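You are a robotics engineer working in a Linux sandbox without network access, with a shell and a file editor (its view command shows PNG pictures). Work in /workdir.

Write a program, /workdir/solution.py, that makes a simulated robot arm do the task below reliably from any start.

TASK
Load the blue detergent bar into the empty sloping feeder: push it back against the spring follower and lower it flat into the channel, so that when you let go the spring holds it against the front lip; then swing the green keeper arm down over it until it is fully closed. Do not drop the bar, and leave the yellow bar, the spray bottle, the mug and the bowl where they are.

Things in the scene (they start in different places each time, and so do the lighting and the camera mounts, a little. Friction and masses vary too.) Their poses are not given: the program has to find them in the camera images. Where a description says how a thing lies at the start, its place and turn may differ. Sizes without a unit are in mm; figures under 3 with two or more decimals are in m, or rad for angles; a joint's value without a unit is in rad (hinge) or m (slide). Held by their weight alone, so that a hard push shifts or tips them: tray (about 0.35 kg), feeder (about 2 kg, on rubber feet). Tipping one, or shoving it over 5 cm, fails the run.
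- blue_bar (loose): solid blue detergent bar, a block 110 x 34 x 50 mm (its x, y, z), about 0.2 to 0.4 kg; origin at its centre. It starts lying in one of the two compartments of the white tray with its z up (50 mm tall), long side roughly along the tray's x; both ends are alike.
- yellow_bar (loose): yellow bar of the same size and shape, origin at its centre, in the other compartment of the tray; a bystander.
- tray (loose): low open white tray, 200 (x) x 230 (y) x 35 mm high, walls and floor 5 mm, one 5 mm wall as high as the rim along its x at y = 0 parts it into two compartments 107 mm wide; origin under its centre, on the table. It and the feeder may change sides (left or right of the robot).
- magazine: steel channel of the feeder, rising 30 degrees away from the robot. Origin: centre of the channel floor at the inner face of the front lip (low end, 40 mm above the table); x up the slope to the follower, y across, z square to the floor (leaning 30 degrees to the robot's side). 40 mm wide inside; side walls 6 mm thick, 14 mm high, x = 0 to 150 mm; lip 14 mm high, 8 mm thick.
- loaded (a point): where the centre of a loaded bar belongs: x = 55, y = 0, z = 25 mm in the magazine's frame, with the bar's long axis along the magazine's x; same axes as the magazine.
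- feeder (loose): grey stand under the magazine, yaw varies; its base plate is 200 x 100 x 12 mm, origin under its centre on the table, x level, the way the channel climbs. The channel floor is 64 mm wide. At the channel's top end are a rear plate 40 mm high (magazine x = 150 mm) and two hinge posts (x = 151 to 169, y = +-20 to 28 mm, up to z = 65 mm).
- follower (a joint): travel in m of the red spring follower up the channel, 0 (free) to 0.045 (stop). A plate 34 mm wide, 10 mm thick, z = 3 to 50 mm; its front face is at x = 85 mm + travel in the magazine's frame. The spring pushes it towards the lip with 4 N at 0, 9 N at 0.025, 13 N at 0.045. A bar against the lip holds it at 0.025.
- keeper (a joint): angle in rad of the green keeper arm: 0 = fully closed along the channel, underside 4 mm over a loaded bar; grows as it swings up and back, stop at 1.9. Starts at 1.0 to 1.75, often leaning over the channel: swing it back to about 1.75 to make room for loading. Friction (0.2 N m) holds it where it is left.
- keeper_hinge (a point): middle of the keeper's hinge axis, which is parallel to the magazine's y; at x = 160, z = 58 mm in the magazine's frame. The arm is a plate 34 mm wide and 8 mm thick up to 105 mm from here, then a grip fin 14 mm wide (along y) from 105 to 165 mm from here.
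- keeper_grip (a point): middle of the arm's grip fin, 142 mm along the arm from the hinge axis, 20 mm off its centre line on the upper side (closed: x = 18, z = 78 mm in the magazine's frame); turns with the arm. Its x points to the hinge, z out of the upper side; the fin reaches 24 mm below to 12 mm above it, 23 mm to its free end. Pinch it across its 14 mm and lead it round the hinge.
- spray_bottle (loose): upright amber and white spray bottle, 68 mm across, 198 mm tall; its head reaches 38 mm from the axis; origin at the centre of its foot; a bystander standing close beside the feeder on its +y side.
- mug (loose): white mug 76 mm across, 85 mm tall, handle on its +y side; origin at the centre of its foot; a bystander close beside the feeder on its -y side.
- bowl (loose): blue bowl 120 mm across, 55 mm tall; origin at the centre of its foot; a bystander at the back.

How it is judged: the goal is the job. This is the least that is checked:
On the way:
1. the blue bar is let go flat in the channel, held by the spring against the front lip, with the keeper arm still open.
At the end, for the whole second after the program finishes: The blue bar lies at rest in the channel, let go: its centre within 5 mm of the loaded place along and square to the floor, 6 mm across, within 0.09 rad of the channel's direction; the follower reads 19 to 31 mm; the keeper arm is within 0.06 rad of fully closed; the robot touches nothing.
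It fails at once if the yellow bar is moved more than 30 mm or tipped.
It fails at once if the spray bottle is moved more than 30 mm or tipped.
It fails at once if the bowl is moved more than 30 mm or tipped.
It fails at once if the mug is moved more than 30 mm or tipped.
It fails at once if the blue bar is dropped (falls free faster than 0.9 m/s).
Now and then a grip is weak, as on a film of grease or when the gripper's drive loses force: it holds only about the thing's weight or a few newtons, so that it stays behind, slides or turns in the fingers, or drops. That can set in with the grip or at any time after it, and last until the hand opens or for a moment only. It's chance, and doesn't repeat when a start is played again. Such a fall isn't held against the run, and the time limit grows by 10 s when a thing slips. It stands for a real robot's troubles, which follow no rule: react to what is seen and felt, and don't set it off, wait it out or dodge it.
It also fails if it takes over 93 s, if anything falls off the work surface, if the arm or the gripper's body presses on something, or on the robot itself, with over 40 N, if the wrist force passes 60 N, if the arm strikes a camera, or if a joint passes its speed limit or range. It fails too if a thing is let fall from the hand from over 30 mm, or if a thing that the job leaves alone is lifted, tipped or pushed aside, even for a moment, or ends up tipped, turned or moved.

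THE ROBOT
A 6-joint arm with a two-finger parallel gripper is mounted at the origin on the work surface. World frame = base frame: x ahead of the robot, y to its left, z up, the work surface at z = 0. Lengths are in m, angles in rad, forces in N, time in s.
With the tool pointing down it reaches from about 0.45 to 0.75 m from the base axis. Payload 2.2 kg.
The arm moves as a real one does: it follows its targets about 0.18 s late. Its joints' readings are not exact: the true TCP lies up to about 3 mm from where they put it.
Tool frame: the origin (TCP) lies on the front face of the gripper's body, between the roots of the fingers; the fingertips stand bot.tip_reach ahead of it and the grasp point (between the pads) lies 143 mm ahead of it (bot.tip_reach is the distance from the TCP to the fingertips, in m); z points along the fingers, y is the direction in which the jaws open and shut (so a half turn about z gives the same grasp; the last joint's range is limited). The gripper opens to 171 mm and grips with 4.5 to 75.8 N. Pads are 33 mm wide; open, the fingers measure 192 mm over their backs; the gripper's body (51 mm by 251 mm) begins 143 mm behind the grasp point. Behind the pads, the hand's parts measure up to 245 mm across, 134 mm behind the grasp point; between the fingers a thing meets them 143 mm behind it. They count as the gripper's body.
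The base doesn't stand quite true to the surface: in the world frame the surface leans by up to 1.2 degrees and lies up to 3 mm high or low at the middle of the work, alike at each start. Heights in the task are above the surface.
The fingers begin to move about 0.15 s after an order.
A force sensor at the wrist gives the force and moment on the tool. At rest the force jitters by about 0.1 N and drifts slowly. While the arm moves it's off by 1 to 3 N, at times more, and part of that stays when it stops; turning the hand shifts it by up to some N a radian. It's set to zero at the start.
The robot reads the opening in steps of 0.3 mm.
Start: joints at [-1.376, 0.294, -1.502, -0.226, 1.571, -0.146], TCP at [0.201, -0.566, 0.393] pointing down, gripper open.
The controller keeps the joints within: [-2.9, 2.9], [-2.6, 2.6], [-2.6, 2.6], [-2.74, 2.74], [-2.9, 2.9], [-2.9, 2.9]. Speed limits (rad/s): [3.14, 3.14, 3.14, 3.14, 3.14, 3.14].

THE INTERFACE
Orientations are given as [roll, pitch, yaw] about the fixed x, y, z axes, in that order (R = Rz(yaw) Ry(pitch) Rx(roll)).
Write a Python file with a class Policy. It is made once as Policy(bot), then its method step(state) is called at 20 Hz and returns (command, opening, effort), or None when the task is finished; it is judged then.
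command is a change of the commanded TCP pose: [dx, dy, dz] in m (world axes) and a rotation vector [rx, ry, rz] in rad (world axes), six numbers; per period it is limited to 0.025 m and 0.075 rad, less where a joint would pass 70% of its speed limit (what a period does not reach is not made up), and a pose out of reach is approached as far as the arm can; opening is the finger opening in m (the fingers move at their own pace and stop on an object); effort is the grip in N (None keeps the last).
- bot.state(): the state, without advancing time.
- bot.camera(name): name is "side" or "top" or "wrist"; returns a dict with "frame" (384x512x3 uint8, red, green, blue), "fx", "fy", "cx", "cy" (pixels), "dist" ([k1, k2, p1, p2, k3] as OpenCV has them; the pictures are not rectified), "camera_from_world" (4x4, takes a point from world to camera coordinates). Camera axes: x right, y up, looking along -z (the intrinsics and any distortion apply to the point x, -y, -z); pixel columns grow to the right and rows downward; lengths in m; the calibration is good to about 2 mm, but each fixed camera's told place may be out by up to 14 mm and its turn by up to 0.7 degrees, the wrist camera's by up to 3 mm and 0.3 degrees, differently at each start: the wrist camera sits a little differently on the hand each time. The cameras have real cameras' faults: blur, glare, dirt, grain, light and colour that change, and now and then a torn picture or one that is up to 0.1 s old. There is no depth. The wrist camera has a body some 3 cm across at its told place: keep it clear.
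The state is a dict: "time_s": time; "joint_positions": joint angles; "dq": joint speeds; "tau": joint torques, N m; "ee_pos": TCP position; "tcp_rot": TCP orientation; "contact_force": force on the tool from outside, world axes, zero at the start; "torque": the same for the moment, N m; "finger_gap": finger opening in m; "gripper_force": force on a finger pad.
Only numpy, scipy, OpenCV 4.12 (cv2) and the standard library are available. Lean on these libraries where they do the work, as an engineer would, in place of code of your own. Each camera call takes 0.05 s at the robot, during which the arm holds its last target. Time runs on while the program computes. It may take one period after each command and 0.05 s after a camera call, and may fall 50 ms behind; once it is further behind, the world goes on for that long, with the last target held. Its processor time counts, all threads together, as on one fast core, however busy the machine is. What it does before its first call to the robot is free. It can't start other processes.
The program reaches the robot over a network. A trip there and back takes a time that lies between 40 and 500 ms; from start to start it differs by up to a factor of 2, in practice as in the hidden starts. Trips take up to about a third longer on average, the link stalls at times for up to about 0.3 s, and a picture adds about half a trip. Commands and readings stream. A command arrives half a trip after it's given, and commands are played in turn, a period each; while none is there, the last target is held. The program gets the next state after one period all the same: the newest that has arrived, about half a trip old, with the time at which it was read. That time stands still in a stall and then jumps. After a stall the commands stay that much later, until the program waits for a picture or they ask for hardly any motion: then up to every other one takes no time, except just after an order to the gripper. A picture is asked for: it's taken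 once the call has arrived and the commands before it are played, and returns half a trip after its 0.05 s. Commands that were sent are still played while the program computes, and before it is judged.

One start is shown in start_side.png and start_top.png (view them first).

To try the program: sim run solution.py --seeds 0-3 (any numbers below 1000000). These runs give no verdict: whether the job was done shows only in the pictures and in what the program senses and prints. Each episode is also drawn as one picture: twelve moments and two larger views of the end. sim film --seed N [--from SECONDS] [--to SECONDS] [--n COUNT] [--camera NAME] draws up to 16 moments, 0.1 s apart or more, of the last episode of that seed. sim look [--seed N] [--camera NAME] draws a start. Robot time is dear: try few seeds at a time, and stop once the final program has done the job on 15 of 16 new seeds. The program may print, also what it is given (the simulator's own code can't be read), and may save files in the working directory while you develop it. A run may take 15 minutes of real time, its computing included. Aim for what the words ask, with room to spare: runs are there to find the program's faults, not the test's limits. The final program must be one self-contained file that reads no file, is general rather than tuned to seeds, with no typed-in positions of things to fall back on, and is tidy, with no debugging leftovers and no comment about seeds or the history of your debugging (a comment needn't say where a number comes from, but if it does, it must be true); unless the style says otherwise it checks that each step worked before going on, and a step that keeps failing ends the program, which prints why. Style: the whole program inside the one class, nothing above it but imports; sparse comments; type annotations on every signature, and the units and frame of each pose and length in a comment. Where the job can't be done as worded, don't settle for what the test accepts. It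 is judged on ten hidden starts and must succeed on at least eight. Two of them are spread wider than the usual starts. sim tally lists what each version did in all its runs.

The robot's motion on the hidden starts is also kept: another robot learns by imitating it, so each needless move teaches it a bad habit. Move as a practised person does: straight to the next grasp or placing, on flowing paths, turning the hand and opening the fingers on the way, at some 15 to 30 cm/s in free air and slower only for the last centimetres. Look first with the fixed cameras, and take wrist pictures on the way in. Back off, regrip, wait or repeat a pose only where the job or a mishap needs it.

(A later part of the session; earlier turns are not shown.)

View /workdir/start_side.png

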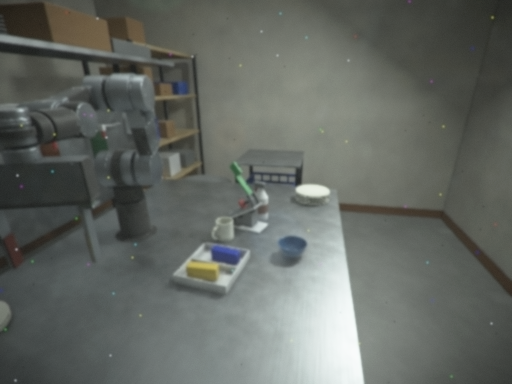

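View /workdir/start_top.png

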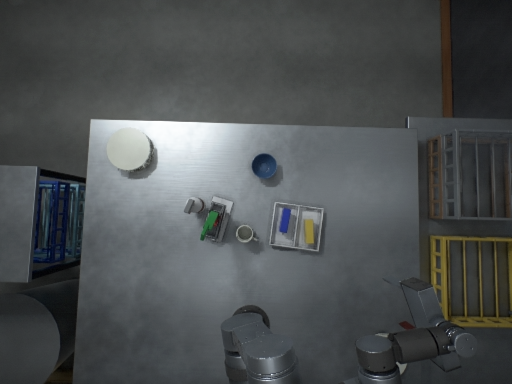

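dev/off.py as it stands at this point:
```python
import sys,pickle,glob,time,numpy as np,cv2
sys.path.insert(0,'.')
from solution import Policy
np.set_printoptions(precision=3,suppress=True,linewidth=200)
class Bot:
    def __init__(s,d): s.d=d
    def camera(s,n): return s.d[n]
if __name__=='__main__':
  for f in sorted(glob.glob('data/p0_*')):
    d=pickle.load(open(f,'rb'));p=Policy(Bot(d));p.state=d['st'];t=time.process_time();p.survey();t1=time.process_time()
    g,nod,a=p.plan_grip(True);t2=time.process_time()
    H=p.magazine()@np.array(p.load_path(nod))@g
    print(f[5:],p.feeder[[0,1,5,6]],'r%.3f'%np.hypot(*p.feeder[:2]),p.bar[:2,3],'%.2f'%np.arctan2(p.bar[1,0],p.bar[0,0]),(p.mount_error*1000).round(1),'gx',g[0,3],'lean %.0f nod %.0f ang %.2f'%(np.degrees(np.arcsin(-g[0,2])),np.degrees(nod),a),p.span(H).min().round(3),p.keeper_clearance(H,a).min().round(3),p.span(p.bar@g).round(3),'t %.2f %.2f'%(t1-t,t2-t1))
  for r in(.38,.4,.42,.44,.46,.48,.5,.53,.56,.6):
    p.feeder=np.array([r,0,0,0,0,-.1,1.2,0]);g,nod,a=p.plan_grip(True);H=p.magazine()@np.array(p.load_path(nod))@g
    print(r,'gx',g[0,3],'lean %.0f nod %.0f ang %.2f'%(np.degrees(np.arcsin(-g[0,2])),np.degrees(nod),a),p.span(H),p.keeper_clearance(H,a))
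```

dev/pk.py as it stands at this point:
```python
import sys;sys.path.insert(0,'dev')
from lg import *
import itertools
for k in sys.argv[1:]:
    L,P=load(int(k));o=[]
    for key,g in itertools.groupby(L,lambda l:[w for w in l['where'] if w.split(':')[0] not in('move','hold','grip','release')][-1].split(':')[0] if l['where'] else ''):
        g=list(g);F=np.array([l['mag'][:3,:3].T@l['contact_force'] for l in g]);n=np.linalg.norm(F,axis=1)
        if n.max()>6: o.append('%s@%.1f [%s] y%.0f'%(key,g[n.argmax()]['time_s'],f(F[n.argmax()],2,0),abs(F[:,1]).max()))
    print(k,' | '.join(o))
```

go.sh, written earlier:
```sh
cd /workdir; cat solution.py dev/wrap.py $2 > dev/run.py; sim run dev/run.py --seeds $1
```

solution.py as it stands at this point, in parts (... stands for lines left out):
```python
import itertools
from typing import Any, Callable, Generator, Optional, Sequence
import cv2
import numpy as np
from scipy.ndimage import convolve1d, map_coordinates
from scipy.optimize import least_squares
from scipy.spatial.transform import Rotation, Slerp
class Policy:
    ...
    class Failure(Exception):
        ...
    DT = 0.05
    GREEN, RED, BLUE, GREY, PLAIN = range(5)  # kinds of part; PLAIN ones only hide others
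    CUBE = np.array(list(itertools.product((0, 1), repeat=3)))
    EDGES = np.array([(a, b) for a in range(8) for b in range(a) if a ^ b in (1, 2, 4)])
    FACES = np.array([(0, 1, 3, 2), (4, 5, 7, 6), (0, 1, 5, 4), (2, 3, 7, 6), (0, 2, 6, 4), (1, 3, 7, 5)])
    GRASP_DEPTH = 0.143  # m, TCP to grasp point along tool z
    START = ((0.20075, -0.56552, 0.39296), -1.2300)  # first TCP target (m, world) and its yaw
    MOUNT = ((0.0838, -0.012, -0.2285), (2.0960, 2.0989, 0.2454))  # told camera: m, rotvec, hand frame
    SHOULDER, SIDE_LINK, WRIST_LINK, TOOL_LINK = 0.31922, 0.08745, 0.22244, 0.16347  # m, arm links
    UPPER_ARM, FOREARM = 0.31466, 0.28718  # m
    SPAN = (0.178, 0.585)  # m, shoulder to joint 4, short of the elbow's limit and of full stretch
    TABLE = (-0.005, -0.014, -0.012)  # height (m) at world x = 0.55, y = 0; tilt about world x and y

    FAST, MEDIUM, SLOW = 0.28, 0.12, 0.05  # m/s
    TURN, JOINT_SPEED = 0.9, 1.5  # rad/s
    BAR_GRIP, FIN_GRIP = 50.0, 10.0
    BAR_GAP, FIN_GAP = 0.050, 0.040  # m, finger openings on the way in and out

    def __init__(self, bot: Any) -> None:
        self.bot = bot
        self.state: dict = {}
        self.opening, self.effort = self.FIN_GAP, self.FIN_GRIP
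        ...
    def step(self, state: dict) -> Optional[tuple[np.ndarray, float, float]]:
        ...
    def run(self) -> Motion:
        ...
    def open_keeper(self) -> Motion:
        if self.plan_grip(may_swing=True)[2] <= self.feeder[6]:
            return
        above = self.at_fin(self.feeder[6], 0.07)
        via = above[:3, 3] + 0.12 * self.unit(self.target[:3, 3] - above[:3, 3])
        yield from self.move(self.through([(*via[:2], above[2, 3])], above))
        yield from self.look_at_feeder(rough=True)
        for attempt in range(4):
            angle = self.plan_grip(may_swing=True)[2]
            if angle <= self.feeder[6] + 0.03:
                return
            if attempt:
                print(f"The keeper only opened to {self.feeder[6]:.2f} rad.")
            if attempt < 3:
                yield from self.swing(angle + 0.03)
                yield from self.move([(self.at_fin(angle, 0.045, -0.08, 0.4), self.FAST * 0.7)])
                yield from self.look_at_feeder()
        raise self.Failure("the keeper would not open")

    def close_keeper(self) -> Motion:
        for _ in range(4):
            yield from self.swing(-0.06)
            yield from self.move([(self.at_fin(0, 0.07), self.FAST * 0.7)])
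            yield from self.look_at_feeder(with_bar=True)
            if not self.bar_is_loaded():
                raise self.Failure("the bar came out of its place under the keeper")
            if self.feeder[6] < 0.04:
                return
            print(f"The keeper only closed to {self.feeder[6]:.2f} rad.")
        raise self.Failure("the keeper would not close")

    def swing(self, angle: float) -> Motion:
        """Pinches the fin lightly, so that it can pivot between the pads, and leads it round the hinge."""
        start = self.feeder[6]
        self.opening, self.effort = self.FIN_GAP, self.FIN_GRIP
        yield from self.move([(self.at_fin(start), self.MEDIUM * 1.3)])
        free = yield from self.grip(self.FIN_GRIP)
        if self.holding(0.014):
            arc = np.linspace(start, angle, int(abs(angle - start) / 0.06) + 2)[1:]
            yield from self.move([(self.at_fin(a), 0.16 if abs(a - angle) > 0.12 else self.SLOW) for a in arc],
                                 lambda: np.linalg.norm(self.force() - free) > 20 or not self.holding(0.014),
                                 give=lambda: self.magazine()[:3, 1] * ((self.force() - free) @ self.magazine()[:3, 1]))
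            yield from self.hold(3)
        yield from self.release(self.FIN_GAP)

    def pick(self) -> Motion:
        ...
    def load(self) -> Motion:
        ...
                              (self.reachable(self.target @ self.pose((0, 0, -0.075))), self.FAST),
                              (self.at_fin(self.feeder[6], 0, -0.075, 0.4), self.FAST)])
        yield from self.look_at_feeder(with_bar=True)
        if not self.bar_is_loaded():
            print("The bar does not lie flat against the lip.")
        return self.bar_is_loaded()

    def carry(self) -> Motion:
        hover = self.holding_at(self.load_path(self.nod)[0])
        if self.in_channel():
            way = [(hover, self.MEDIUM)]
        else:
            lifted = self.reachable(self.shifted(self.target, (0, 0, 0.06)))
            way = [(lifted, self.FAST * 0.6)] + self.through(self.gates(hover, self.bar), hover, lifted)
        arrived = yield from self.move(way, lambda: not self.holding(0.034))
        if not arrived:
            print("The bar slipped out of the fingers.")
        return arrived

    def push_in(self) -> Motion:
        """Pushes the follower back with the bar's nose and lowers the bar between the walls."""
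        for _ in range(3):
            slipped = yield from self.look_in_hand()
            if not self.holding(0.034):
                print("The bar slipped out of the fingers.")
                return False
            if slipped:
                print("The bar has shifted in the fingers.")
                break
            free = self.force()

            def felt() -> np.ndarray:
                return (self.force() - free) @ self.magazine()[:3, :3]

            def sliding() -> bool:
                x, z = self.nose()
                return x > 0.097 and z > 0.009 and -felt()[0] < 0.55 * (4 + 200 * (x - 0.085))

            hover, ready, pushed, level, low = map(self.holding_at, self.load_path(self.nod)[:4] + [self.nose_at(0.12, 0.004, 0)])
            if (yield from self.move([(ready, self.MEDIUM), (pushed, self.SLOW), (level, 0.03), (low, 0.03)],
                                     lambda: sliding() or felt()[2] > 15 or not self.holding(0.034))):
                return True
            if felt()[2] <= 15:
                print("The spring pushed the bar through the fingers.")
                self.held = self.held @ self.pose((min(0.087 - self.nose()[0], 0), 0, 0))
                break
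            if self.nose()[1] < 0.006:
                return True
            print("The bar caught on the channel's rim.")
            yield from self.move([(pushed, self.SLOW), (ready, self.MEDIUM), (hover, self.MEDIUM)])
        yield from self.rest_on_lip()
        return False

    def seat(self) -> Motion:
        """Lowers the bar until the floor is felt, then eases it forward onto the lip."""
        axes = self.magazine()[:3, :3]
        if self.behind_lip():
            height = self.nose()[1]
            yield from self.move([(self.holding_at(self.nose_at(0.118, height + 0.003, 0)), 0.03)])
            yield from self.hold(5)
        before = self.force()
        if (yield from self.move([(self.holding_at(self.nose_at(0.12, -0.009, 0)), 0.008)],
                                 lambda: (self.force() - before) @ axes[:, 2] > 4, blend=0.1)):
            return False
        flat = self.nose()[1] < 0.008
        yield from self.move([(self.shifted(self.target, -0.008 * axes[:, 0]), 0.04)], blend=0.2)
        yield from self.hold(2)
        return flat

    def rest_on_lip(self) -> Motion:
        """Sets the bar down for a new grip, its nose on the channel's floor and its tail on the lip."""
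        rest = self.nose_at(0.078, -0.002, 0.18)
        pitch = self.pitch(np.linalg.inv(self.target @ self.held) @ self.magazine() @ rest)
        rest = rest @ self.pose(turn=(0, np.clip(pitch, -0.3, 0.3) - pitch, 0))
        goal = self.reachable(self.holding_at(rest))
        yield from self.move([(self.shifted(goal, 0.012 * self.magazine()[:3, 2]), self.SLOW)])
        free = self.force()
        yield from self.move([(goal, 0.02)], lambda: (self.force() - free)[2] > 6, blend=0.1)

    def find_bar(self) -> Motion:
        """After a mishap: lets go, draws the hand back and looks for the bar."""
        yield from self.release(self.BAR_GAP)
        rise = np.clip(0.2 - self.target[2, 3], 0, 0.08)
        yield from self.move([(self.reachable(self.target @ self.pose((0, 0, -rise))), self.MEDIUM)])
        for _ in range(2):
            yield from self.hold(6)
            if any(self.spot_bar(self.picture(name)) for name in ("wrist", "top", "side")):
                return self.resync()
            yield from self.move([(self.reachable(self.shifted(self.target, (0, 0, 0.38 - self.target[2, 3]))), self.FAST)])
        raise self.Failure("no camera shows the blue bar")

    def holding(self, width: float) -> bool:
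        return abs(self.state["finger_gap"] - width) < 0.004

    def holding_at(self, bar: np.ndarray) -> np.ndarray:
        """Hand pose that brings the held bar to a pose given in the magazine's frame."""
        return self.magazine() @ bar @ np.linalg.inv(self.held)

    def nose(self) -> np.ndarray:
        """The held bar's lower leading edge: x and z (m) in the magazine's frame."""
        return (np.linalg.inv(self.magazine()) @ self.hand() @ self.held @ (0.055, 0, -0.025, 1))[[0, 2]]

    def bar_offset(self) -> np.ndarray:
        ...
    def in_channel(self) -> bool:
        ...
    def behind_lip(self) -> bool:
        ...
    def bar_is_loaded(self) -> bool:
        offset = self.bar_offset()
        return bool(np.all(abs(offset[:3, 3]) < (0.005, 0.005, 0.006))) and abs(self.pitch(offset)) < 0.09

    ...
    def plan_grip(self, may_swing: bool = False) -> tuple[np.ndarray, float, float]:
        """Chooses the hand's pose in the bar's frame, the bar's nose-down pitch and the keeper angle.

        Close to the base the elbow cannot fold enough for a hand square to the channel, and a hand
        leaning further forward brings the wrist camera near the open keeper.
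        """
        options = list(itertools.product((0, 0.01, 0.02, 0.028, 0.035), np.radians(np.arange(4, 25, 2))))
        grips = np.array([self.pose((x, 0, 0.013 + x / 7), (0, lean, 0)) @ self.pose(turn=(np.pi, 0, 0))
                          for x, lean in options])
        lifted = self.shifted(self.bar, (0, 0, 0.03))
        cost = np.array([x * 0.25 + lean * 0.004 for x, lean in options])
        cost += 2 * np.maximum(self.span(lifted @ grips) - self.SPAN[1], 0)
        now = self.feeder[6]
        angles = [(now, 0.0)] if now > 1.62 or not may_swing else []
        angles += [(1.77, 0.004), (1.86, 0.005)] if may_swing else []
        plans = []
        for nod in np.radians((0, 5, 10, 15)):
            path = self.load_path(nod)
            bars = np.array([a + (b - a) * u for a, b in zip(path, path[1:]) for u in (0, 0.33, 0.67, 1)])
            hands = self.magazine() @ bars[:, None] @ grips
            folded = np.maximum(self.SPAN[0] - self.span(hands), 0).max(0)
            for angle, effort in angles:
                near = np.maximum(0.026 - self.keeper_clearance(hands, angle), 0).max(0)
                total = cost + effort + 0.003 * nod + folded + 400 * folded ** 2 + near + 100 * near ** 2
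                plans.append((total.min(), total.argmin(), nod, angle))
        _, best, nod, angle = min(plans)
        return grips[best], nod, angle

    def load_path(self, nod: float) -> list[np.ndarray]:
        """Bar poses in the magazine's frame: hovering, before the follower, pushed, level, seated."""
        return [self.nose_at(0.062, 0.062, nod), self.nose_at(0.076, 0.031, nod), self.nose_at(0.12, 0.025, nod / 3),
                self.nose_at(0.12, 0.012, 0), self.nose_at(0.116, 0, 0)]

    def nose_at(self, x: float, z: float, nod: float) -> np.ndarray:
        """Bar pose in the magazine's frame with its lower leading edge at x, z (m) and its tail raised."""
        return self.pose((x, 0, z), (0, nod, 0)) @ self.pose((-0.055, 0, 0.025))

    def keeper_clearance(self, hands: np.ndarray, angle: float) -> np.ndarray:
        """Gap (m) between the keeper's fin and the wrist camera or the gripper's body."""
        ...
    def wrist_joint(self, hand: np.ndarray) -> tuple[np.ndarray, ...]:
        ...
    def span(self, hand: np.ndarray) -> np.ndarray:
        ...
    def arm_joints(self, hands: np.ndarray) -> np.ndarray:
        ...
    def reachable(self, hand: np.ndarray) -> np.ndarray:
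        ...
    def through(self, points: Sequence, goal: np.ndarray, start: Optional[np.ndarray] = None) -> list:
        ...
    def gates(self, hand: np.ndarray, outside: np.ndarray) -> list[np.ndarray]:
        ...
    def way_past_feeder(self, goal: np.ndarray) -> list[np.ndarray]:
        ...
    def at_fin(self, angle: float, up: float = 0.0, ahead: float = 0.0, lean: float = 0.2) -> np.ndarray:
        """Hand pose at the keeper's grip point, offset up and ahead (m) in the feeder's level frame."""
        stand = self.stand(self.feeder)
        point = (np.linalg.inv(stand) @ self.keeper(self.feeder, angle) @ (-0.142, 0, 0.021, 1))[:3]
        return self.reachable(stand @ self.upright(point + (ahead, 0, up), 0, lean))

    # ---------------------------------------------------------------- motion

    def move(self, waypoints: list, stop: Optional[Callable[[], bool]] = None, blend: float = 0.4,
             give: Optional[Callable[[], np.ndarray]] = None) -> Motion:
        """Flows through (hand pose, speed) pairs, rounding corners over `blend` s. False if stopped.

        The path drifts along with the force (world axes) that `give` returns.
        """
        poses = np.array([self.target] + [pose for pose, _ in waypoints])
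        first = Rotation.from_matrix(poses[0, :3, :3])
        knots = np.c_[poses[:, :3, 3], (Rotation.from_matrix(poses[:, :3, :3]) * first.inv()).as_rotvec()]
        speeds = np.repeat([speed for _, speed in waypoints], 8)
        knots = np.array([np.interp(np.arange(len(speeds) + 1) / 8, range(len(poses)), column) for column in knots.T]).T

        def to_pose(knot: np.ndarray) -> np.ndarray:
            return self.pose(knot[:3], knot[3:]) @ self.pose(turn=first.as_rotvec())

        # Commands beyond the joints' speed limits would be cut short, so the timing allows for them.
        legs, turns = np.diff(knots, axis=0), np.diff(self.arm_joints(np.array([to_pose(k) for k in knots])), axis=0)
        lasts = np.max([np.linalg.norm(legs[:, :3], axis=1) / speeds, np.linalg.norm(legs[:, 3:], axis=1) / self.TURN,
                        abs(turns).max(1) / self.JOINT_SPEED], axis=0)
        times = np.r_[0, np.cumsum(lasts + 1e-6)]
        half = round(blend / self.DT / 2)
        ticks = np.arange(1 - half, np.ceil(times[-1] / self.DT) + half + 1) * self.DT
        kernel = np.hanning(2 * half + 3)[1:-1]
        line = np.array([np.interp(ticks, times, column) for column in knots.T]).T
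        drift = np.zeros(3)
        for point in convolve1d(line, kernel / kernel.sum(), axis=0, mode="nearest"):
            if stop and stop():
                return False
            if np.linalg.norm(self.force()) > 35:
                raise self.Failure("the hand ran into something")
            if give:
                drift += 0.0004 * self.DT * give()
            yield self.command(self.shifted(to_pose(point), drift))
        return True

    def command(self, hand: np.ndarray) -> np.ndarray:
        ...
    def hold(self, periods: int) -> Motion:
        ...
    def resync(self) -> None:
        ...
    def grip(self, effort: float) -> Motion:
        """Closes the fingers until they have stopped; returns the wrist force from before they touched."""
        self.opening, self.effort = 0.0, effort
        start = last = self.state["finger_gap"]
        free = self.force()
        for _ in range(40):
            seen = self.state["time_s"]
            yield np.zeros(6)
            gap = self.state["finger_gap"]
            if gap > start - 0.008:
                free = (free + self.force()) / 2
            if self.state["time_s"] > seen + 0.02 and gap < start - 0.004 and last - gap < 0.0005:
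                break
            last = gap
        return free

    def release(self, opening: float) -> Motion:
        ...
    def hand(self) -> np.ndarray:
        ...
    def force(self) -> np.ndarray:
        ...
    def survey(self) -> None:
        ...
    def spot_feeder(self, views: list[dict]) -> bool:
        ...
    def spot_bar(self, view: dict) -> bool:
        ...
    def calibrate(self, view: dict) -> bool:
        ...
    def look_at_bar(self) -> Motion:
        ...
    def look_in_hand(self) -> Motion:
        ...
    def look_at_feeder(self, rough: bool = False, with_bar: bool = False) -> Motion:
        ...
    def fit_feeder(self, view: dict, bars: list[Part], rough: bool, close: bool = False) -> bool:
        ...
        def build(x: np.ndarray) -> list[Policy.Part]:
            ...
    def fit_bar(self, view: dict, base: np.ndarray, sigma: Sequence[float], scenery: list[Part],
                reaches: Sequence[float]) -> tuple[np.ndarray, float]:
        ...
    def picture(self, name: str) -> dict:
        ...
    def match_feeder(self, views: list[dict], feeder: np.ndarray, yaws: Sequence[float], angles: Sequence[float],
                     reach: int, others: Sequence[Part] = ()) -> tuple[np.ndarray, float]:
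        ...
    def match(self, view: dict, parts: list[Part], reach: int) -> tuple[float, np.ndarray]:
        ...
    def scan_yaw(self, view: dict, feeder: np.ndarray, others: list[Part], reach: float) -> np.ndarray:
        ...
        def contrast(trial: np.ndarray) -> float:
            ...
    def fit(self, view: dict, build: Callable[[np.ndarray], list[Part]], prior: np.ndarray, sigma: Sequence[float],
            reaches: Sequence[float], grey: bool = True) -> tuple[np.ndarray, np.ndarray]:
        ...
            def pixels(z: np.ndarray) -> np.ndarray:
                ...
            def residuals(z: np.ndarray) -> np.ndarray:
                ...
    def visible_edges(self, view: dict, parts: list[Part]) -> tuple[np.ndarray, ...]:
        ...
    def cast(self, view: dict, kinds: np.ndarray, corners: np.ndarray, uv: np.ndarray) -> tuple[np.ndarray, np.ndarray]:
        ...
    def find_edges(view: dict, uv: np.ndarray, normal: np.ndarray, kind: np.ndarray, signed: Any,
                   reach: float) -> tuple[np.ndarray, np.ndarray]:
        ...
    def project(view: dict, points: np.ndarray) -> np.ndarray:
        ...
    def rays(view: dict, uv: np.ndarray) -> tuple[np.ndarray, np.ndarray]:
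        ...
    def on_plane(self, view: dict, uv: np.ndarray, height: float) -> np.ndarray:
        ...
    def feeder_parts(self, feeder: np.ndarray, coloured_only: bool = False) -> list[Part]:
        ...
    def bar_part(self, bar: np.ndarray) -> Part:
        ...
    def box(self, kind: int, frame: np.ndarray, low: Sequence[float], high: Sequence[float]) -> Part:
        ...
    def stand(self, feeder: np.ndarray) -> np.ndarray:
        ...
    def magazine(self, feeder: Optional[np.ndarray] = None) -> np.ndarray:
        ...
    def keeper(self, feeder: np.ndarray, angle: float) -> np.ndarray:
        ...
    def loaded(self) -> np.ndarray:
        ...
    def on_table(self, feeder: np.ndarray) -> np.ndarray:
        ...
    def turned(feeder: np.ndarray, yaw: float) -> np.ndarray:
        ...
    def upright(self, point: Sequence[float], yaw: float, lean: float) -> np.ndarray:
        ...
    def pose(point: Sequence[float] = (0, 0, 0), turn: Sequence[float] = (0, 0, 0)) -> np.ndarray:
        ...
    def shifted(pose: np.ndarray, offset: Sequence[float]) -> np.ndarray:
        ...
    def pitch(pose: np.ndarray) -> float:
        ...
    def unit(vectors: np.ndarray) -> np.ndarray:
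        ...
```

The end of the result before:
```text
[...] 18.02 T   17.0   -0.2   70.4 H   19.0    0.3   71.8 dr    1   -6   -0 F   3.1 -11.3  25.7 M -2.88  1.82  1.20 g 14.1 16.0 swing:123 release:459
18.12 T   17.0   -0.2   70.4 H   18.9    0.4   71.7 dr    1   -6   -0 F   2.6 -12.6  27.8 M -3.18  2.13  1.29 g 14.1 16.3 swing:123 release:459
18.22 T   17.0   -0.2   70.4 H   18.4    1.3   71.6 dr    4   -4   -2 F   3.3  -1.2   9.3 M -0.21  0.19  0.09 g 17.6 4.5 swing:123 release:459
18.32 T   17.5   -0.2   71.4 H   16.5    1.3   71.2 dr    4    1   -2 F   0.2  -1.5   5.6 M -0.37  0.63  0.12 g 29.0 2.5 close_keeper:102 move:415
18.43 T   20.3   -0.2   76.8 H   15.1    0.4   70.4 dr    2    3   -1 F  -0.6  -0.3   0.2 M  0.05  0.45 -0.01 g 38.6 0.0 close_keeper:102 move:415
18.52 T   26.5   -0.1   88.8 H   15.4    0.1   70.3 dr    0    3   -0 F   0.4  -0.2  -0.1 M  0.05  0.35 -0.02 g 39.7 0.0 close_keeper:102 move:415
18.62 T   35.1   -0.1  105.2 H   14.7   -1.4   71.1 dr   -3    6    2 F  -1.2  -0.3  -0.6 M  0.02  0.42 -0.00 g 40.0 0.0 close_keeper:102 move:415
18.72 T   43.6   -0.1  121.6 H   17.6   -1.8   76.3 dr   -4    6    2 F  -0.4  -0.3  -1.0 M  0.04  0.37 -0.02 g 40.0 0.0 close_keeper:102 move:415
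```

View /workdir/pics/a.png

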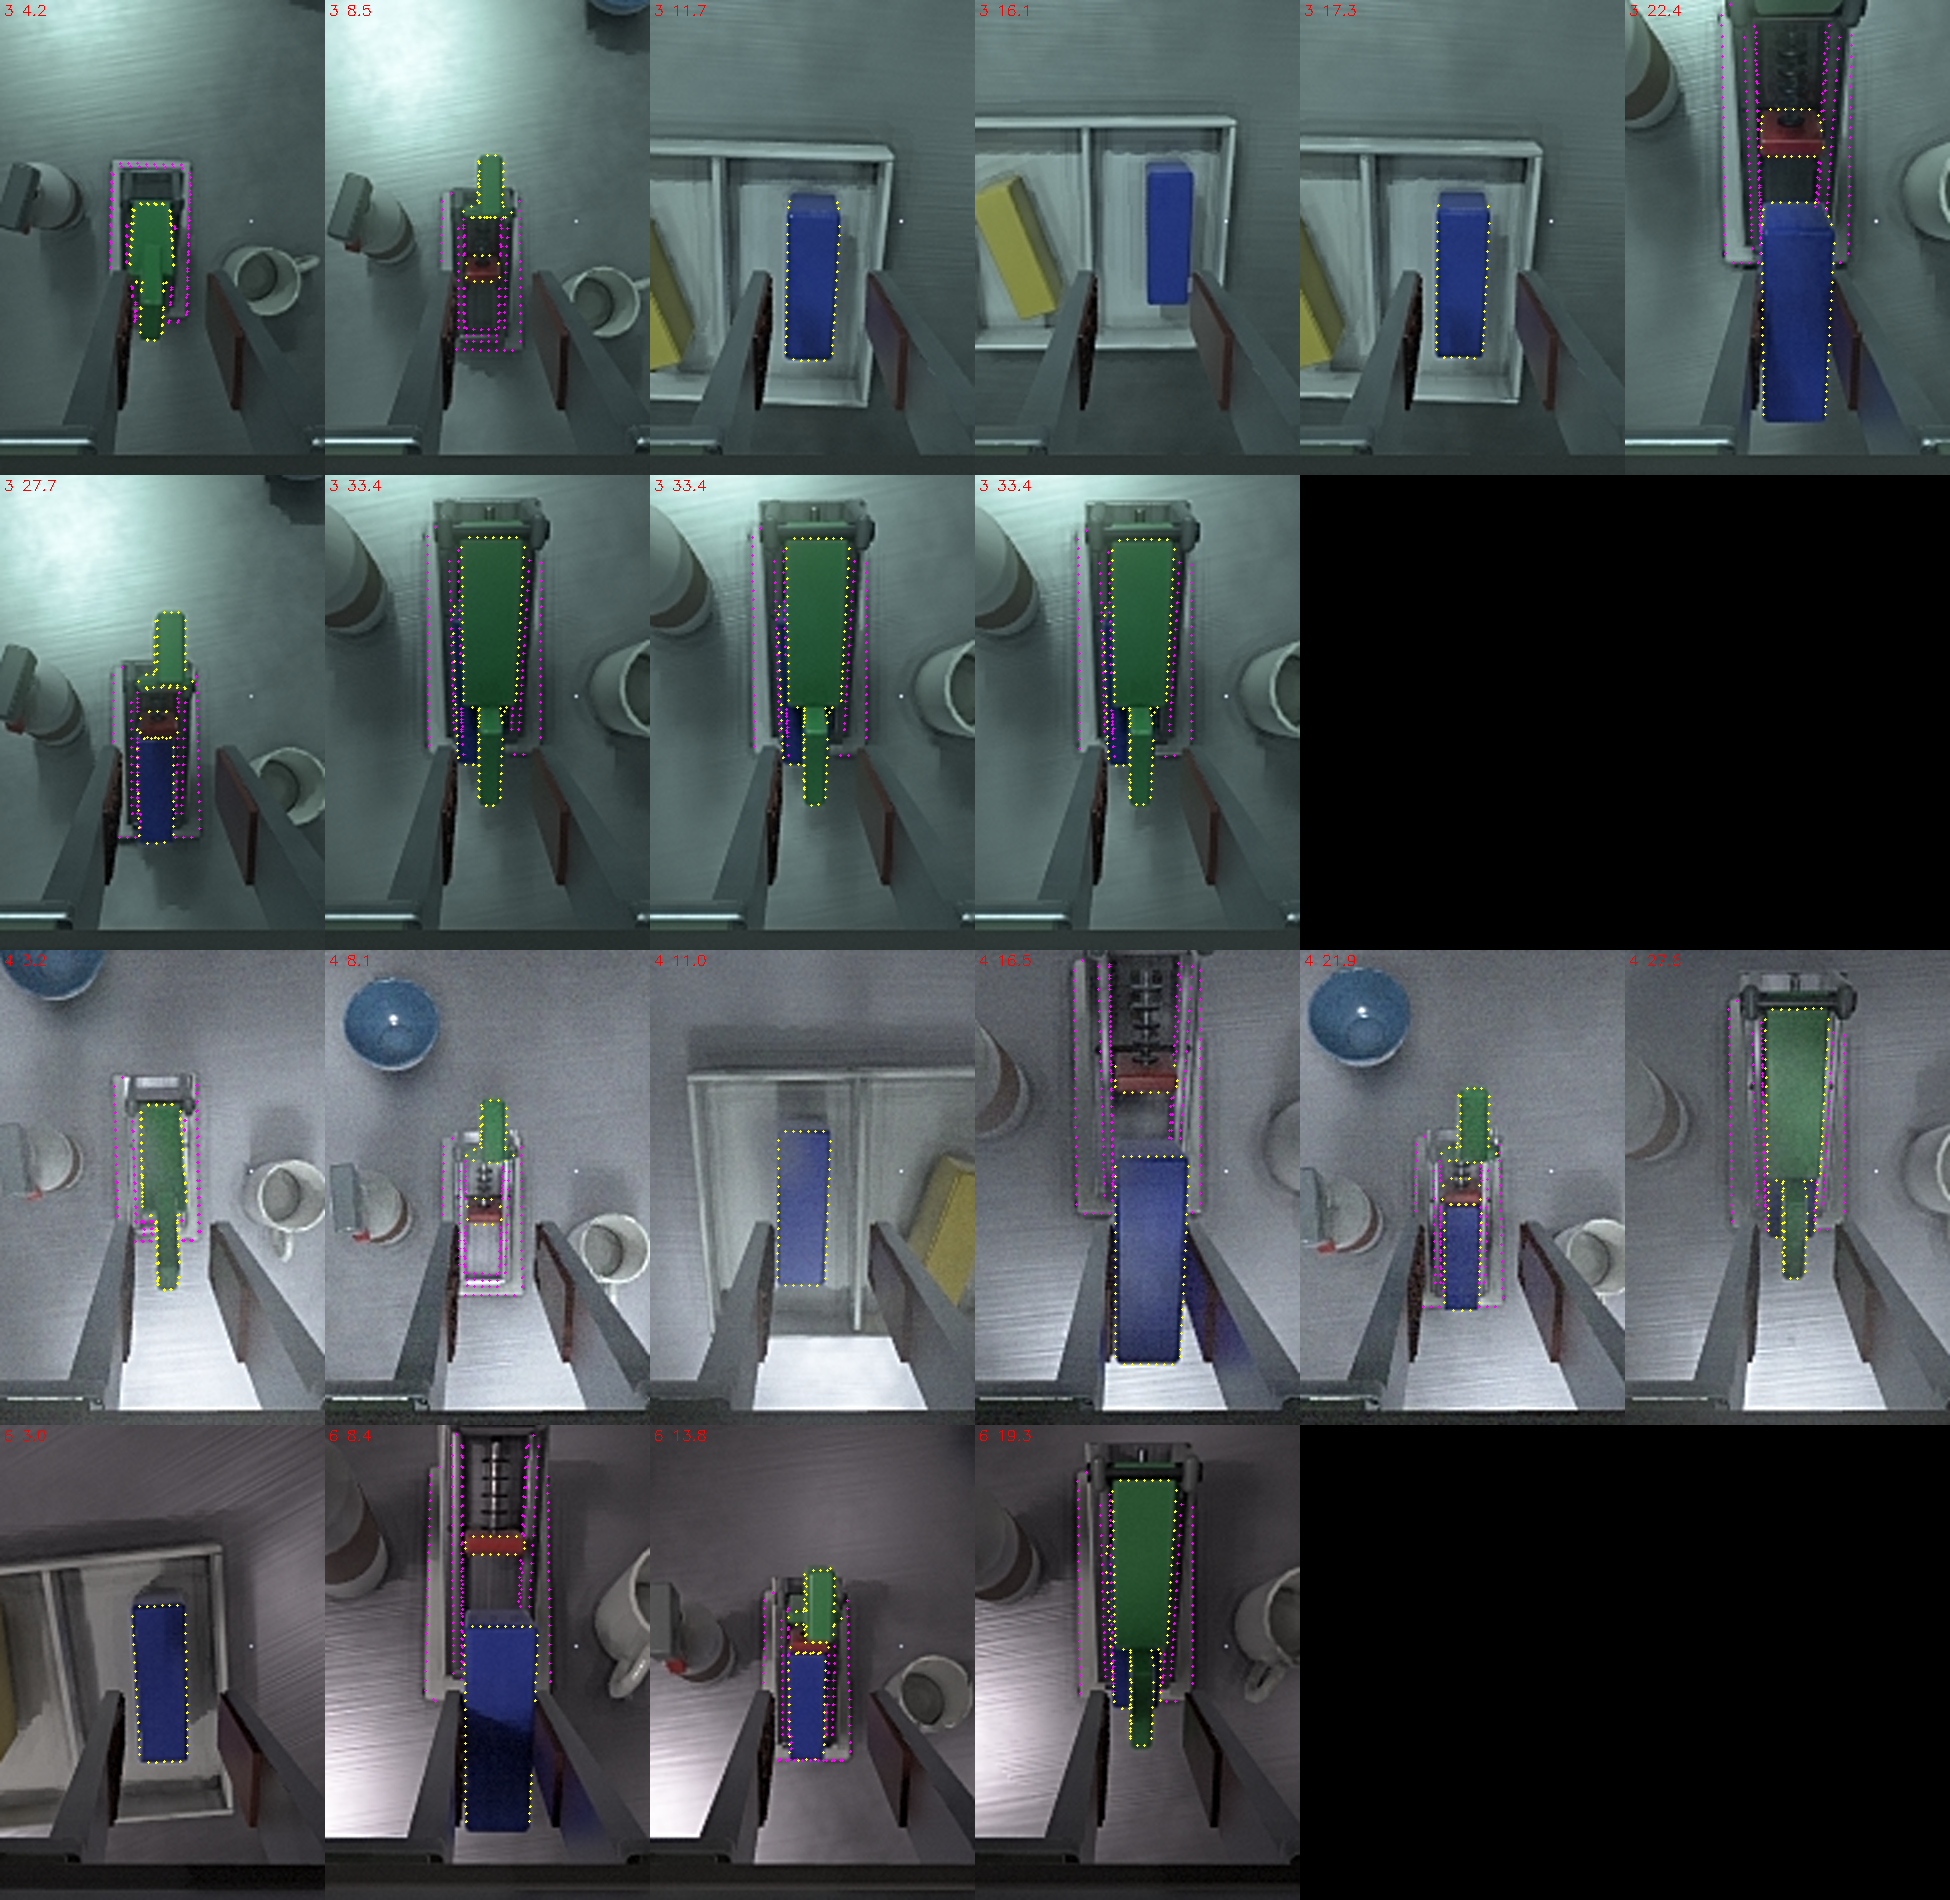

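```bash
cd /workdir; cat > dev/edit.py <<'E'
s=open('/workdir/solution.py').read()
def rep(a,b):
    global s
    assert s.count(a)==1,(s.count(a),a)
    s=s.replace(a,b)
def between(a,b,new):
    global s
    i=s.index(a);j=s.index(b,i);s=s[:i]+new+s[j:]
def save(): open('/workdir/solution.py','w').write(s)
E
cat > /tmp/e.py <<'E'
exec(open('/workdir/dev/edit.py').read())
rep("50.0, 10.0","50.0, 8.0")
rep("self.swing(-0.06)","self.swing(-0.025)")
rep("self.swing(angle + 0.03)","self.swing(angle + 0.015)")
rep("(-0.142, 0, 0.021, 1)","(-0.142, 0, 0.027, 1)")
rep('''        """Hand pose at the keeper's grip point, offset up and ahead (m) in the feeder's level frame."""''','''        """Hand pose high on the fin, where the fingertips clear the bar, offset (m) in the stand's frame."""''')
between("            yield from self.move([(self.at_fin(a), 0.16","            yield from self.hold(3)",'''            across = self.magazine()[:3, 1]
            yield from self.move([(self.at_fin(a), 0.16 if abs(a - angle) > 0.12 else self.SLOW) for a in arc],
                                 lambda: np.linalg.norm(self.force() - free) > 20 or not self.holding(0.014),
                                 drift=lambda: 0.0004 * across * ((self.force() - free) @ across))
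''')
rep("give: Optional","drift: Optional")
rep("The path drifts along with the force (world axes) that `give` returns.","`drift` gives a velocity (m/s, world) that is added to the path's.")
rep("drift = np.zeros(3)","offset = np.zeros(3)")
rep("""            if give:
                drift += 0.0004 * self.DT * give()
            yield self.command(self.shifted(to_pose(point), drift))""","""            if drift:
                offset += self.DT * drift()
            yield self.command(self.shifted(to_pose(point), offset))""")
between("    def carry(","    def rest_on_lip",'''    def carry(self) -> Motion:
        start, hover = self.target, self.holding_at(self.load_path(self.nod)[0])
        if self.in_channel():
            way = [(hover, self.MEDIUM)]
        else:
            lifted = self.reachable(self.shifted(start, (0, 0, 0.06)))
            way = [(lifted, self.FAST * 0.6)] + self.through(self.gates(hover, self.bar), hover, lifted)

        def failing_early() -> bool:
            return self.grip_is_weak() and np.linalg.norm(self.target[:3, 3] - start[:3, 3]) < 0.16

        if (yield from self.move(way, lambda: not self.holding(0.034) or failing_early())):
            return True
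        print("The grip on the bar gave way.")
        if self.holding(0.034):
            free = self.force()
            yield from self.move([(self.shifted(start, (0, 0, 0.03)), self.FAST * 0.7), (start, self.MEDIUM * 0.6)],
                                 lambda: not self.holding(0.034) or (self.force() - free)[2] > 9)
        return False

    def push_in(self) -> Motion:
        """Pushes the follower back with the bar's nose and lowers the bar between the walls."""
        for _ in range(3):
            slipped = yield from self.look_in_hand()
            if slipped or self.grip_is_weak():
                print("The bar is slipping in the fingers.")
                break
            axes, free = self.magazine()[:3, :3], self.force()

            def felt() -> np.ndarray:
                return (self.force() - free) @ axes

            def sliding() -> bool:
                x, _, z = self.nose()
                return x > 0.097 and z > 0.009 and -felt()[0] < 0.55 * (4 + 200 * (x - 0.085))

            def centring() -> np.ndarray:
                x, y, _ = self.nose()
                return -2 * y * axes[:, 1] * (x > 0.084)  # the spring bends the arm sideways too

            hover, ready, pushed, level, low = map(self.holding_at, self.load_path(self.nod))
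            if (yield from self.move([(ready, self.MEDIUM), (pushed, self.SLOW), (level, 0.03), (low, 0.03)],
                                     lambda: sliding() or felt()[2] > 15 or not self.holding(0.034), drift=centring)):
                return True
            if felt()[2] <= 15:
                print("The spring pushed the bar through the fingers.")
                self.held = self.held @ self.pose((min(0.087 - self.nose()[0], 0), 0, 0))
                break
            if self.nose()[2] < 0.006:
                return True
            print("The bar caught on the channel's rim.")
            yield from self.move([(pushed, self.SLOW), (ready, self.MEDIUM), (hover, self.MEDIUM)])
        if self.holding(0.034):
            yield from self.rest_on_lip()
        return False

    def seat(self) -> Motion:
        """Lowers the bar until the floor is felt, then eases it forward onto the lip."""
        along, _, up = self.magazine()[:3, :3].T
        if self.behind_lip():
            yield from self.move([(self.shifted(self.target, 0.01 * along + 0.003 * up), 0.03)])
            yield from self.hold(6)
        before = self.force()
        height = (np.linalg.inv(self.loaded()) @ self.target @ self.held)[2, 3]
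        if (yield from self.move([(self.shifted(self.target, -(height + 0.008) * up), 0.008)],
                                 lambda: (self.force() - before) @ up > 3.5, blend=0.1)):
            return False
        flat = self.nose()[2] < 0.008
        yield from self.move([(self.shifted(self.target, -0.01 * along + 0.0005 * up), 0.04)], blend=0.2)
        yield from self.hold(2)
        return flat

''')
rep("np.clip(0.2 - self.target[2, 3], 0, 0.08)","np.clip(0.17 - self.target[2, 3], 0, 0.07)")
rep('''    def holding_at(''','''    def grip_is_weak(self) -> bool:
        return self.state["gripper_force"] < 0.7 * self.effort

    def holding_at(''')
rep("edge: x and z (m) in","edge (m) in")
rep("(0.055, 0, -0.025, 1))[[0, 2]]","(0.055, 0, -0.025, 1))[:3]")
between('        """Bar poses in the magazine','    def nose_at','''        """Bar poses in the magazine's frame: hovering, before the follower, pushed, level, almost down.

        The push goes past the 0.110 m that the bar needs, since the arm gives some 5 mm under the spring.
        """
        return [self.nose_at(*point) for point in ((0.062, 0.062, nod), (0.076, 0.031, nod), (0.122, 0.025, nod / 3),
                                                   (0.122, 0.012, 0), (0.122, 0.005, 0))]

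''')
rep("path = self.load_path(nod)\n            bars","path = self.load_path(nod)[:3] + [self.nose_at(0.118, 0.012, 0), self.nose_at(0.113, 0, 0)]\n            bars")
rep("""            if self.state["time_s"] > seen + 0.02 and gap < start - 0.004 and last - gap < 0.0005:""","""            stopped = self.state["time_s"] > seen + 0.02 and gap < start - 0.004 and last - gap < 0.0005
            if stopped or (self.state["gripper_force"] > 0.9 * effort and last - gap < 0.002):""")
rep("(0.005, 0.005, 0.006)","(0.005, 0.006, 0.006)")
save()
E
python3 /tmp/e.py; OMP_NUM_THREADS=1 python3 dev/off.py >/dev/null &&  sh dev/go.sh 7-14 | grep -v drawn; python3 dev/pk.py 7 8 9 10 11 12 13 14
```

```text
seed 7: ran (29.89 s, 0.22 s of it while the program computed)
  peaks (forces smoothed over 0.04 s; joint_speed as a share of its limit): {'wrist_N': 20.82, 'joint_speed': 0.43}
  printed:
    log 7
    4.2 feeder [379.3 243.7 -14.9] [-0.015 -0.016 -0.188  1.464  0.   ] [0.86 0.   0.   0.96] True
    8.7 feeder [380.4 245.6 -13.1] [-0.013 -0.013 -0.206  1.874  0.   ] [1.   0.91 0.   0.89] True
    11.8    bar [ 454.9 -345.8   28.8] [-4.3  0.3  0.1 -0.1 -0.1 -9.4] 1.0
      held [ 2.  0. 13.] lean 0.17 nod 0.17
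    17.1    bar [342.9 254.8 120.8] [  1.3  -0.1   2.8   0.  -19.1   1. ] 1.0
    17.1    bar [341.9 254.8 117.3] [-0.8 -0.3  0.   0.   0.  -0.2] 1.0
    17.1 feeder [380.6 244.3 -10.4] [-0.013 -0.012 -0.186  1.898  0.   ] [0.67 1.   0.   0.87] True
      seat True [112.4  -0.3   1.1]
    22.7 feeder [379.8 241.  -13.9] [-0.016 -0.011 -0.167  1.881  0.026] [0.97 0.92 0.   0.77] True
    22.7    bar [412.8 238.1  77.5] [  0.1   1.3   2.   -0.1  29.3 -19.5] 1.0
    28.3 feeder [380.4 244.1 -12.1] [-0.014 -0.012 -0.192  0.038  0.025] [0.93 0.   0.   0.89] True
    28.3    bar [412.9 238.5  78.8] [-0.1 -0.4  1.5 -0.   3.8  9.5] 0.81
    Done: the bar is loaded and the keeper closed.
    q3 -2.57 -1.51
seed 8: ran (31.37 s, 0.22 s of it while the program computed)
  peaks (forces smoothed over 0.04 s; joint_speed as a share of its limit): {'wrist_N': 26.92, 'joint_speed': 0.45}
  printed:
    log 9
    2.8 feeder [ 432.4 -226.5   -6.9] [-0.016 -0.019  0.2    1.472  0.   ] [0.97 0.   0.   0.82] True
    7.2 feeder [ 432.4 -225.5   -5.3] [-0.017 -0.009  0.186  1.757  0.   ] [1.   0.9  0.   0.87] True
    9.5    bar [458.7 131.4  22. ] [-1.8 -0.4 -0.1  0.   0.8  1.4] 1.0
      held [ 1.2  0.  13.3] lean 0.10 nod 0.17
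    14.6    bar [ 393.6 -230.8  124.4] [-0.4 -0.8 -0.2  0.1 29.6 -1.1] 1.0
    14.6    bar [ 393.3 -230.9  124.6] [-0.6 -0.8  0.   0.   0.   0. ] 0.86
    14.6 feeder [ 434.1 -226.4   -3.2] [-0.01  -0.012  0.211  1.768  0.   ] [0.45 1.   0.   0.78] True
      seat True [115.3   0.1   2.3]
    20.1 feeder [ 431.9 -218.9   -3.6] [-0.007 -0.008  0.142  1.76   0.026] [0.88 0.78 0.   0.66] True
    20.1    bar [ 467.2 -218.8   87.6] [ 1.3 -5.6  1.3  0.4 13.4 45.7] 1.0
    25.8 feeder [ 433.8 -223.8   -9.5] [-0.002 -0.011  0.193  0.144  0.025] [0.78 0.   0.   0.6 ] True
    25.8    bar [ 466.5 -219.1   81.1] [-0.5 -2.1  1.5  0.1  5.4  0. ] 1.0
    The keeper only closed to 0.14 rad.
    29.9 feeder [ 434.4 -227.1   -7.9] [-0.022 -0.015  0.199  0.003  0.025] [1.  0.  0.  0.8] True
    29.9    bar [ 466.4 -218.9   82.6] [-0.5 -0.5  1.4  0.1  3.9 -6.9] 1.0
    Done: the bar is loaded and the keeper closed.
    q3 -2.53 -1.51
seed 9: stopped at 18.63 s: the force at the wrist passed 60 N (18.63 s, 0.3 s of it while the program computed)
  peaks (forces smoothed over 0.04 s; joint_speed as a share of its limit): {'wrist_N': 60.8, 'joint_speed': 0.31}
  printed:
    log 10
    3.4    bar [515.4 -72.1  25.6] [ 0.4 -0.1 -0.   0.1  0.4  9.7] 1.0
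      held [-9.3  0.  15.4] lean 0.07 nod 0.26
    7.6    bar [388.  219.7 126. ] [  1.6  -0.3  -0.3   0.  -35.1   3.5] 1.0
    7.6    bar [386.7 219.5 125.9] [ 0.3 -0.3  0.   0.   0.   2. ] 1.0
    7.6 feeder [421.1 220.9  -9.6] [-0.011 -0.012  0.122  1.689  0.   ] [0.21 0.48 0.   0.64] False
    7.6    bar [387.4 219.9 125.2] [  1.5  -0.3  -0.2   0.1 -30.4   3.3] 0.92
    7.6    bar [386.3 219.7 125.1] [ 0.3 -0.3  0.   0.   0.   2. ] 0.92
    7.6 feeder [426.  204.4  -9.3] [-0.013 -0.012  0.358  1.69   0.   ] [0.17 0.33 0.   0.62] False
    7.6    bar [387.2 220.  124.6] [  1.6  -0.4  -0.2   0.1 -31.1   3.1] 0.94
    7.6    bar [386.  219.8 124.5] [ 0.4 -0.4  0.   0.   0.   1.7] 0.94
    7.6 feeder [425.8 205.   -9.3] [-0.014 -0.012  0.344  1.69   0.   ] [0.17 0.29 0.   0.61] False
    The bar is slipping in the fingers.
    12.8    bar [433.1 228.5  75.4] [ -0.    0.1  -0.4   0.  -12.1   3.1] 0.82
    12.8    bar [419.9 226.4  77.1] [ -1.1   0.4   6.4   1.2 184.6  -8.8] 1.0
    12.8    bar [417.5 225.4  69.2] [  4.7   0.   -0.    0.2 -25.3   0.3] 1.0
    12.8    bar [453.4 232.6  84.1] [-0.7  0.1  3.7 -0.3 25.3  8.3] 0.54
    12.8    bar [452.6 232.7  86.3] [-0.3  0.3 -2.1  0.  17.8 10.2] 0.56
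      held [-9.2  0.  15.4] lean 0.07 nod 0.26
    15.7    bar [382.7 218.9 114.6] [  -5.2   -0.4   -7.9    0.3 -191.5    4.4] 0.94
    15.7 feeder [415.  220.3  -9.7] [-0.014 -0.012  0.194  1.73   0.   ] [0.57 0.5  0.   0.96] False
    15.7    bar [382.7 218.9 114.8] [  -5.2   -0.4   -8.     0.3 -190.     4.4] 1.0
    15.7 feeder [415.2 220.4  -9.7] [-0.014 -0.012  0.194  1.728  0.   ] [0.55 0.5  0.   0.95] False
    15.7    bar [382.6 219.  115.1] [  -5.2   -0.4   -7.7    0.4 -190.5    4.7] 0.96
    15.7 feeder [423.4 222.   -9.6] [-0.012 -0.012  0.195  1.695  0.   ] [0.82 0.91 0.   0.95] True
    The bar is slipping in the fingers.
seed 10: ran (29.27 s, 0.29 s of it while the program computed)
  peaks (forces smoothed over 0.04 s; joint_speed as a share of its limit): {'wrist_N': 15.49, 'joint_speed': 0.47}
  printed:
    log 8
    2.6 feeder [ 431.6 -323.9   -6.4] [-0.012 -0.016 -0.245  1.236  0.   ] [0.98 0.   0.   0.96] True
    7.2 feeder [ 431.8 -323.2   -3.3] [-0.011 -0.011 -0.249  1.772  0.   ] [1.  0.9 0.  1. ] True
    10.5    bar [648.  293.5  22.5] [-1.5 -0.1  0.4 -0.   1.3 -3.6] 1.0
      held [ 1.1  0.  13.5] lean 0.10 nod 0.09
    16.5    bar [ 395.  -315.5  128. ] [ 0.7 -0.3  1.5  0.1 17.7 -0.3] 0.9
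    16.5    bar [ 395.2 -315.7  126.5] [ 0.2 -0.4  0.   0.   0.  -0. ] 0.98
    16.5 feeder [ 433.6 -325.1   -1.8] [-0.015 -0.012 -0.248  1.786  0.   ] [0.75 1.   0.   0.67] True
      seat True [115.1   0.6   0.8]
    22.2 feeder [ 438.6 -321.5   -2.1] [-0.009 -0.016 -0.273  1.779  0.026] [1.   0.91 0.   0.84] True
    22.2    bar [ 470.2 -331.7   89.6] [ 0.6 -1.8  1.8  0.1 16.4 28.2] 1.0
    27.7 feeder [ 437.7 -325.1   -1.4] [-0.017 -0.024 -0.249  0.007  0.025] [0.97 0.   0.   0.89] True
    27.7    bar [ 469.8 -331.8   89.9] [ 0.7  0.5  1.  -0.1  3.4 12.1] 1.0
    Done: the bar is loaded and the keeper closed.
    q3 -2.52 -0.94
seed 11: ran (32.64 s, 0.25 s of it while the program computed)
  peaks (forces smoothed over 0.04 s; joint_speed as a share of its limit): {'wrist_N': 25.78, 'joint_speed': 0.44}
  printed:
    log 11
    2.7 feeder [ 378.  -249.5   -7.1] [-0.017 -0.01  -0.333  1.64   0.   ] [1.   0.   0.   0.86] True
    6.9 feeder [ 378.6 -250.7   -6.9] [-0.019 -0.011 -0.332  1.797  0.   ] [1.   0.8  0.   0.95] True
    10.3    bar [395.4 412.4  17.3] [-3.3 -1.3 -0.1  0.  -0.  -1.9] 1.0
      held [-31.4   0.   24.1] lean 0.17 nod 0.17
    16.1    bar [ 341.5 -237.4  123.2] [-1.5 -0.9 -1.4  0.   8.5 -1.1] 0.82
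    16.1    bar [ 341.5 -237.3  124.8] [-1.  -0.8  0.   0.   0.  -1.6] 0.82
    16.1 feeder [ 378.8 -249.6   -3.6] [-0.019 -0.012 -0.33   1.797  0.   ] [0.87 0.89 0.   0.91] True
      seat True [115.9   0.1   1. ]
    21.6 feeder [ 376.6 -252.3   -6.2] [-0.021 -0.004 -0.317  1.809  0.029] [0.89 0.82 0.   0.9 ] True
    21.6    bar [ 412.8 -260.4   85.9] [  3.7   1.9   0.8  -0.1   9.8 -17.4] 1.0
    27.3 feeder [ 381.5 -250.8   -5.9] [-0.02  -0.017 -0.33   0.049  0.025] [1.   0.   0.   0.83] True
    27.3    bar [ 412.3 -260.4   85. ] [-0.2 -0.3  1.3 -0.2  4.3 -8.6] 0.94
    The keeper only closed to 0.05 rad.
    31.1 feeder [ 381.6 -250.9   -6.4] [-0.02  -0.015 -0.331 -0.007  0.025] [1.   0.   0.   0.93] True
    31.1    bar [ 412.1 -260.1   84.6] [-0.6 -0.1  1.7 -0.1  4.8 -4.2] 0.94
    Done: the bar is loaded and the keeper closed.
    q3 -2.55 -1.51
seed 12: ran (22.66 s, 0.16 s of it while the program computed)
  peaks (forces smoothed over 0.04 s; joint_speed as a share of its limit): {'wrist_N': 35.6, 'joint_speed': 0.45}
  printed:
    log 12
    4.5 feeder [339.4 341.  -17.8] [-0.007 -0.008 -0.226  1.287  0.   ] [1.   0.   0.   0.96] True
    8.9 feeder [341.4 340.5 -14.9] [-0.01  -0.014 -0.228  1.796  0.   ] [1.  0.9 0.  0.8] True
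    12.4    bar [ 470.2 -355.    29.2] [-0.4 -0.   0.2  0.   1.   4. ] 1.0
      held [ 0.6  0.  13.3] lean 0.07 nod 0.00
    18.1    bar [302.9 350.3 107. ] [ 0.5 -0.7  1.9  0.1 20.1 -2.8] 1.0
    18.1    bar [303.8 350.  105.4] [ 0.5 -0.8  0.   0.   0.  -2.1] 0.87
    18.1 feeder [343.1 339.5 -12.2] [-0.009 -0.012 -0.222  1.811  0.   ] [0.89 1.   0.   0.78] True
    Stopped: the hand ran into something.
    q3 -2.56 -1.51
seed 13: ran (20.8 s, 0.2 s of it while the program computed)
  peaks (forces smoothed over 0.04 s; joint_speed as a share of its limit): {'wrist_N': 18.5, 'joint_speed': 0.46}
  printed:
    log 13
    3.1    bar [ 577.2 -255.6   29. ] [ 1.2  0.9  0.1 -4.9  0.6 22.4] 0.98
      held [ 0.8  0.  13.3] lean 0.07 nod 0.00
    8.1    bar [456.6 255.3 113.1] [ 0.1 -0.5  0.8  0.1 15.1 -0.5] 1.0
    8.1    bar [457.1 255.2 112.5] [ 0.3 -0.5  0.   0.   0.   0.1] 1.0
    8.1 feeder [493.5 235.2  -9. ] [-0.015 -0.012 -0.172  1.743  0.   ] [0.82 0.94 0.   0.9 ] True
      seat True [113.2  -0.2   1.5]
    13.5 feeder [492.4 235.7  -8. ] [-0.014 -0.013 -0.17   1.734  0.027] [0.97 1.   0.   0.76] True
    13.5    bar [527.  229.7  83. ] [ 1.8 -1.2  0.4 -0.1 10.7  0.4] 1.0
    19.2 feeder [491.3 235.7  -5.8] [-0.016 -0.014 -0.169 -0.031  0.025] [1.   0.   0.   0.92] True
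    19.2    bar [526.8 229.7  84.7] [ 2.3 -1.1 -0.5  0.  -2.3  3.4] 1.0
    Done: the bar is loaded and the keeper closed.
    q3 -2.52 -1.42
seed 14: stopped at 19.00 s: the force at the wrist passed 60 N (19.0 s, 0.23 s of it while the program computed)
  peaks (forces smoothed over 0.04 s; joint_speed as a share of its limit): {'wrist_N': 60.15, 'joint_speed': 0.34}
  printed:
    log 14
    3.9 feeder [405.6 141.4 -12.8] [-0.009 -0.022  0.25   1.117  0.   ] [0.96 0.   0.   0.95] True
    8.6 feeder [404.9 141.6 -10.2] [-0.012 -0.009  0.249  1.84   0.   ] [1.   0.9  0.   0.92] True
    11.2    bar [ 533.6 -237.7   27.9] [ -7.3  -0.2  -0.3  -0.4  -0.4 -12.2] 1.0
      held [-29.9   0.   26.4] lean 0.24 nod 0.17
    15.6    bar [368.5 132.5 120.5] [-0.3 -0.7 -0.2 -0.2 14.5 -3.4] 1.0
    15.6    bar [368.5 132.5 120.7] [-0.2 -0.7  0.   0.   0.  -3.6] 1.0
    15.6 feeder [404.6 141.2  -8.7] [-0.011 -0.012  0.249  1.846  0.   ] [0.89 0.86 0.   0.86] True
    Stopped: the hand ran into something.
    q3 -2.52 -1.16
8 run
7 swing@6.3 [-3 -1  8] y3 | carry@14.0 [-4  1 -4] y3 | push_in@19.4 [-13 -0  3] y1 | seat@20.4 [-15 -4 15] y4 | load@20.7 [-7  1  1] y1 | swing@26.9 [ 5  4  1] y5
8 swing@4.5 [-4  4 11] y4 | carry@12.8 [ 1 -2  7] y3 | push_in@18.6 [-13 -0  2] y1 | seat@19.9 [-12  1 10] y5 | load@20.4 [ 3 -4 -11] y4 | swing@26.3 [ 5 -6  0] y6
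9 swing@4.8 [-0  5  9] y5 | carry@11.6 [ 2  1  7] y2 | push_in@16.3 [-11  1  4] y2 | seat@17.9 [-14  6 22] y6 | load@18.4 [-5 -3  1] y3 | swing@23.9 [ 3 -8 -0] y8 | swing@28.2 [ 3  7 12] y7
10 carry@5.3 [ 1  2  6] y2 | rest_on_lip@10.2 [-7 -1  6] y1 | find_bar@10.5 [-15 -4 52] y4 | rest_on_lip@18.2 [-7  0  3] y1 | find_bar@18.6 [-15 -4 48] y4
11 swing@4.9 [-0  4  7] y4 | push_in@18.1 [-12 -1  5] y1 | seat@19.4 [-14  3 23] y3 | swing@24.1 [ 2  3 -7] y7 | swing@29.9 [ 1  7 12] y7
12 swing@6.5 [-6 -0  8] y3 | carry@14.2 [ 1  3  6] y3 | push_in@20.1 [-12  0  4] y1 | seat@21.2 [-18 -10 27] y10 | @21.3 [-19 -12 31] y12
13 push_in@10.3 [-12  0  4] y1 | seat@11.5 [-12 -2 14] y2 | load@11.8 [-6  1  4] y2 | swing@18.1 [ 7 -0  1] y3
14 swing@5.9 [-6  3 11] y3 | push_in@17.9 [-12  0  6] y1 | seat@18.8 [-18  1 28] y1 | @18.9 [-20  1 36] y1
```

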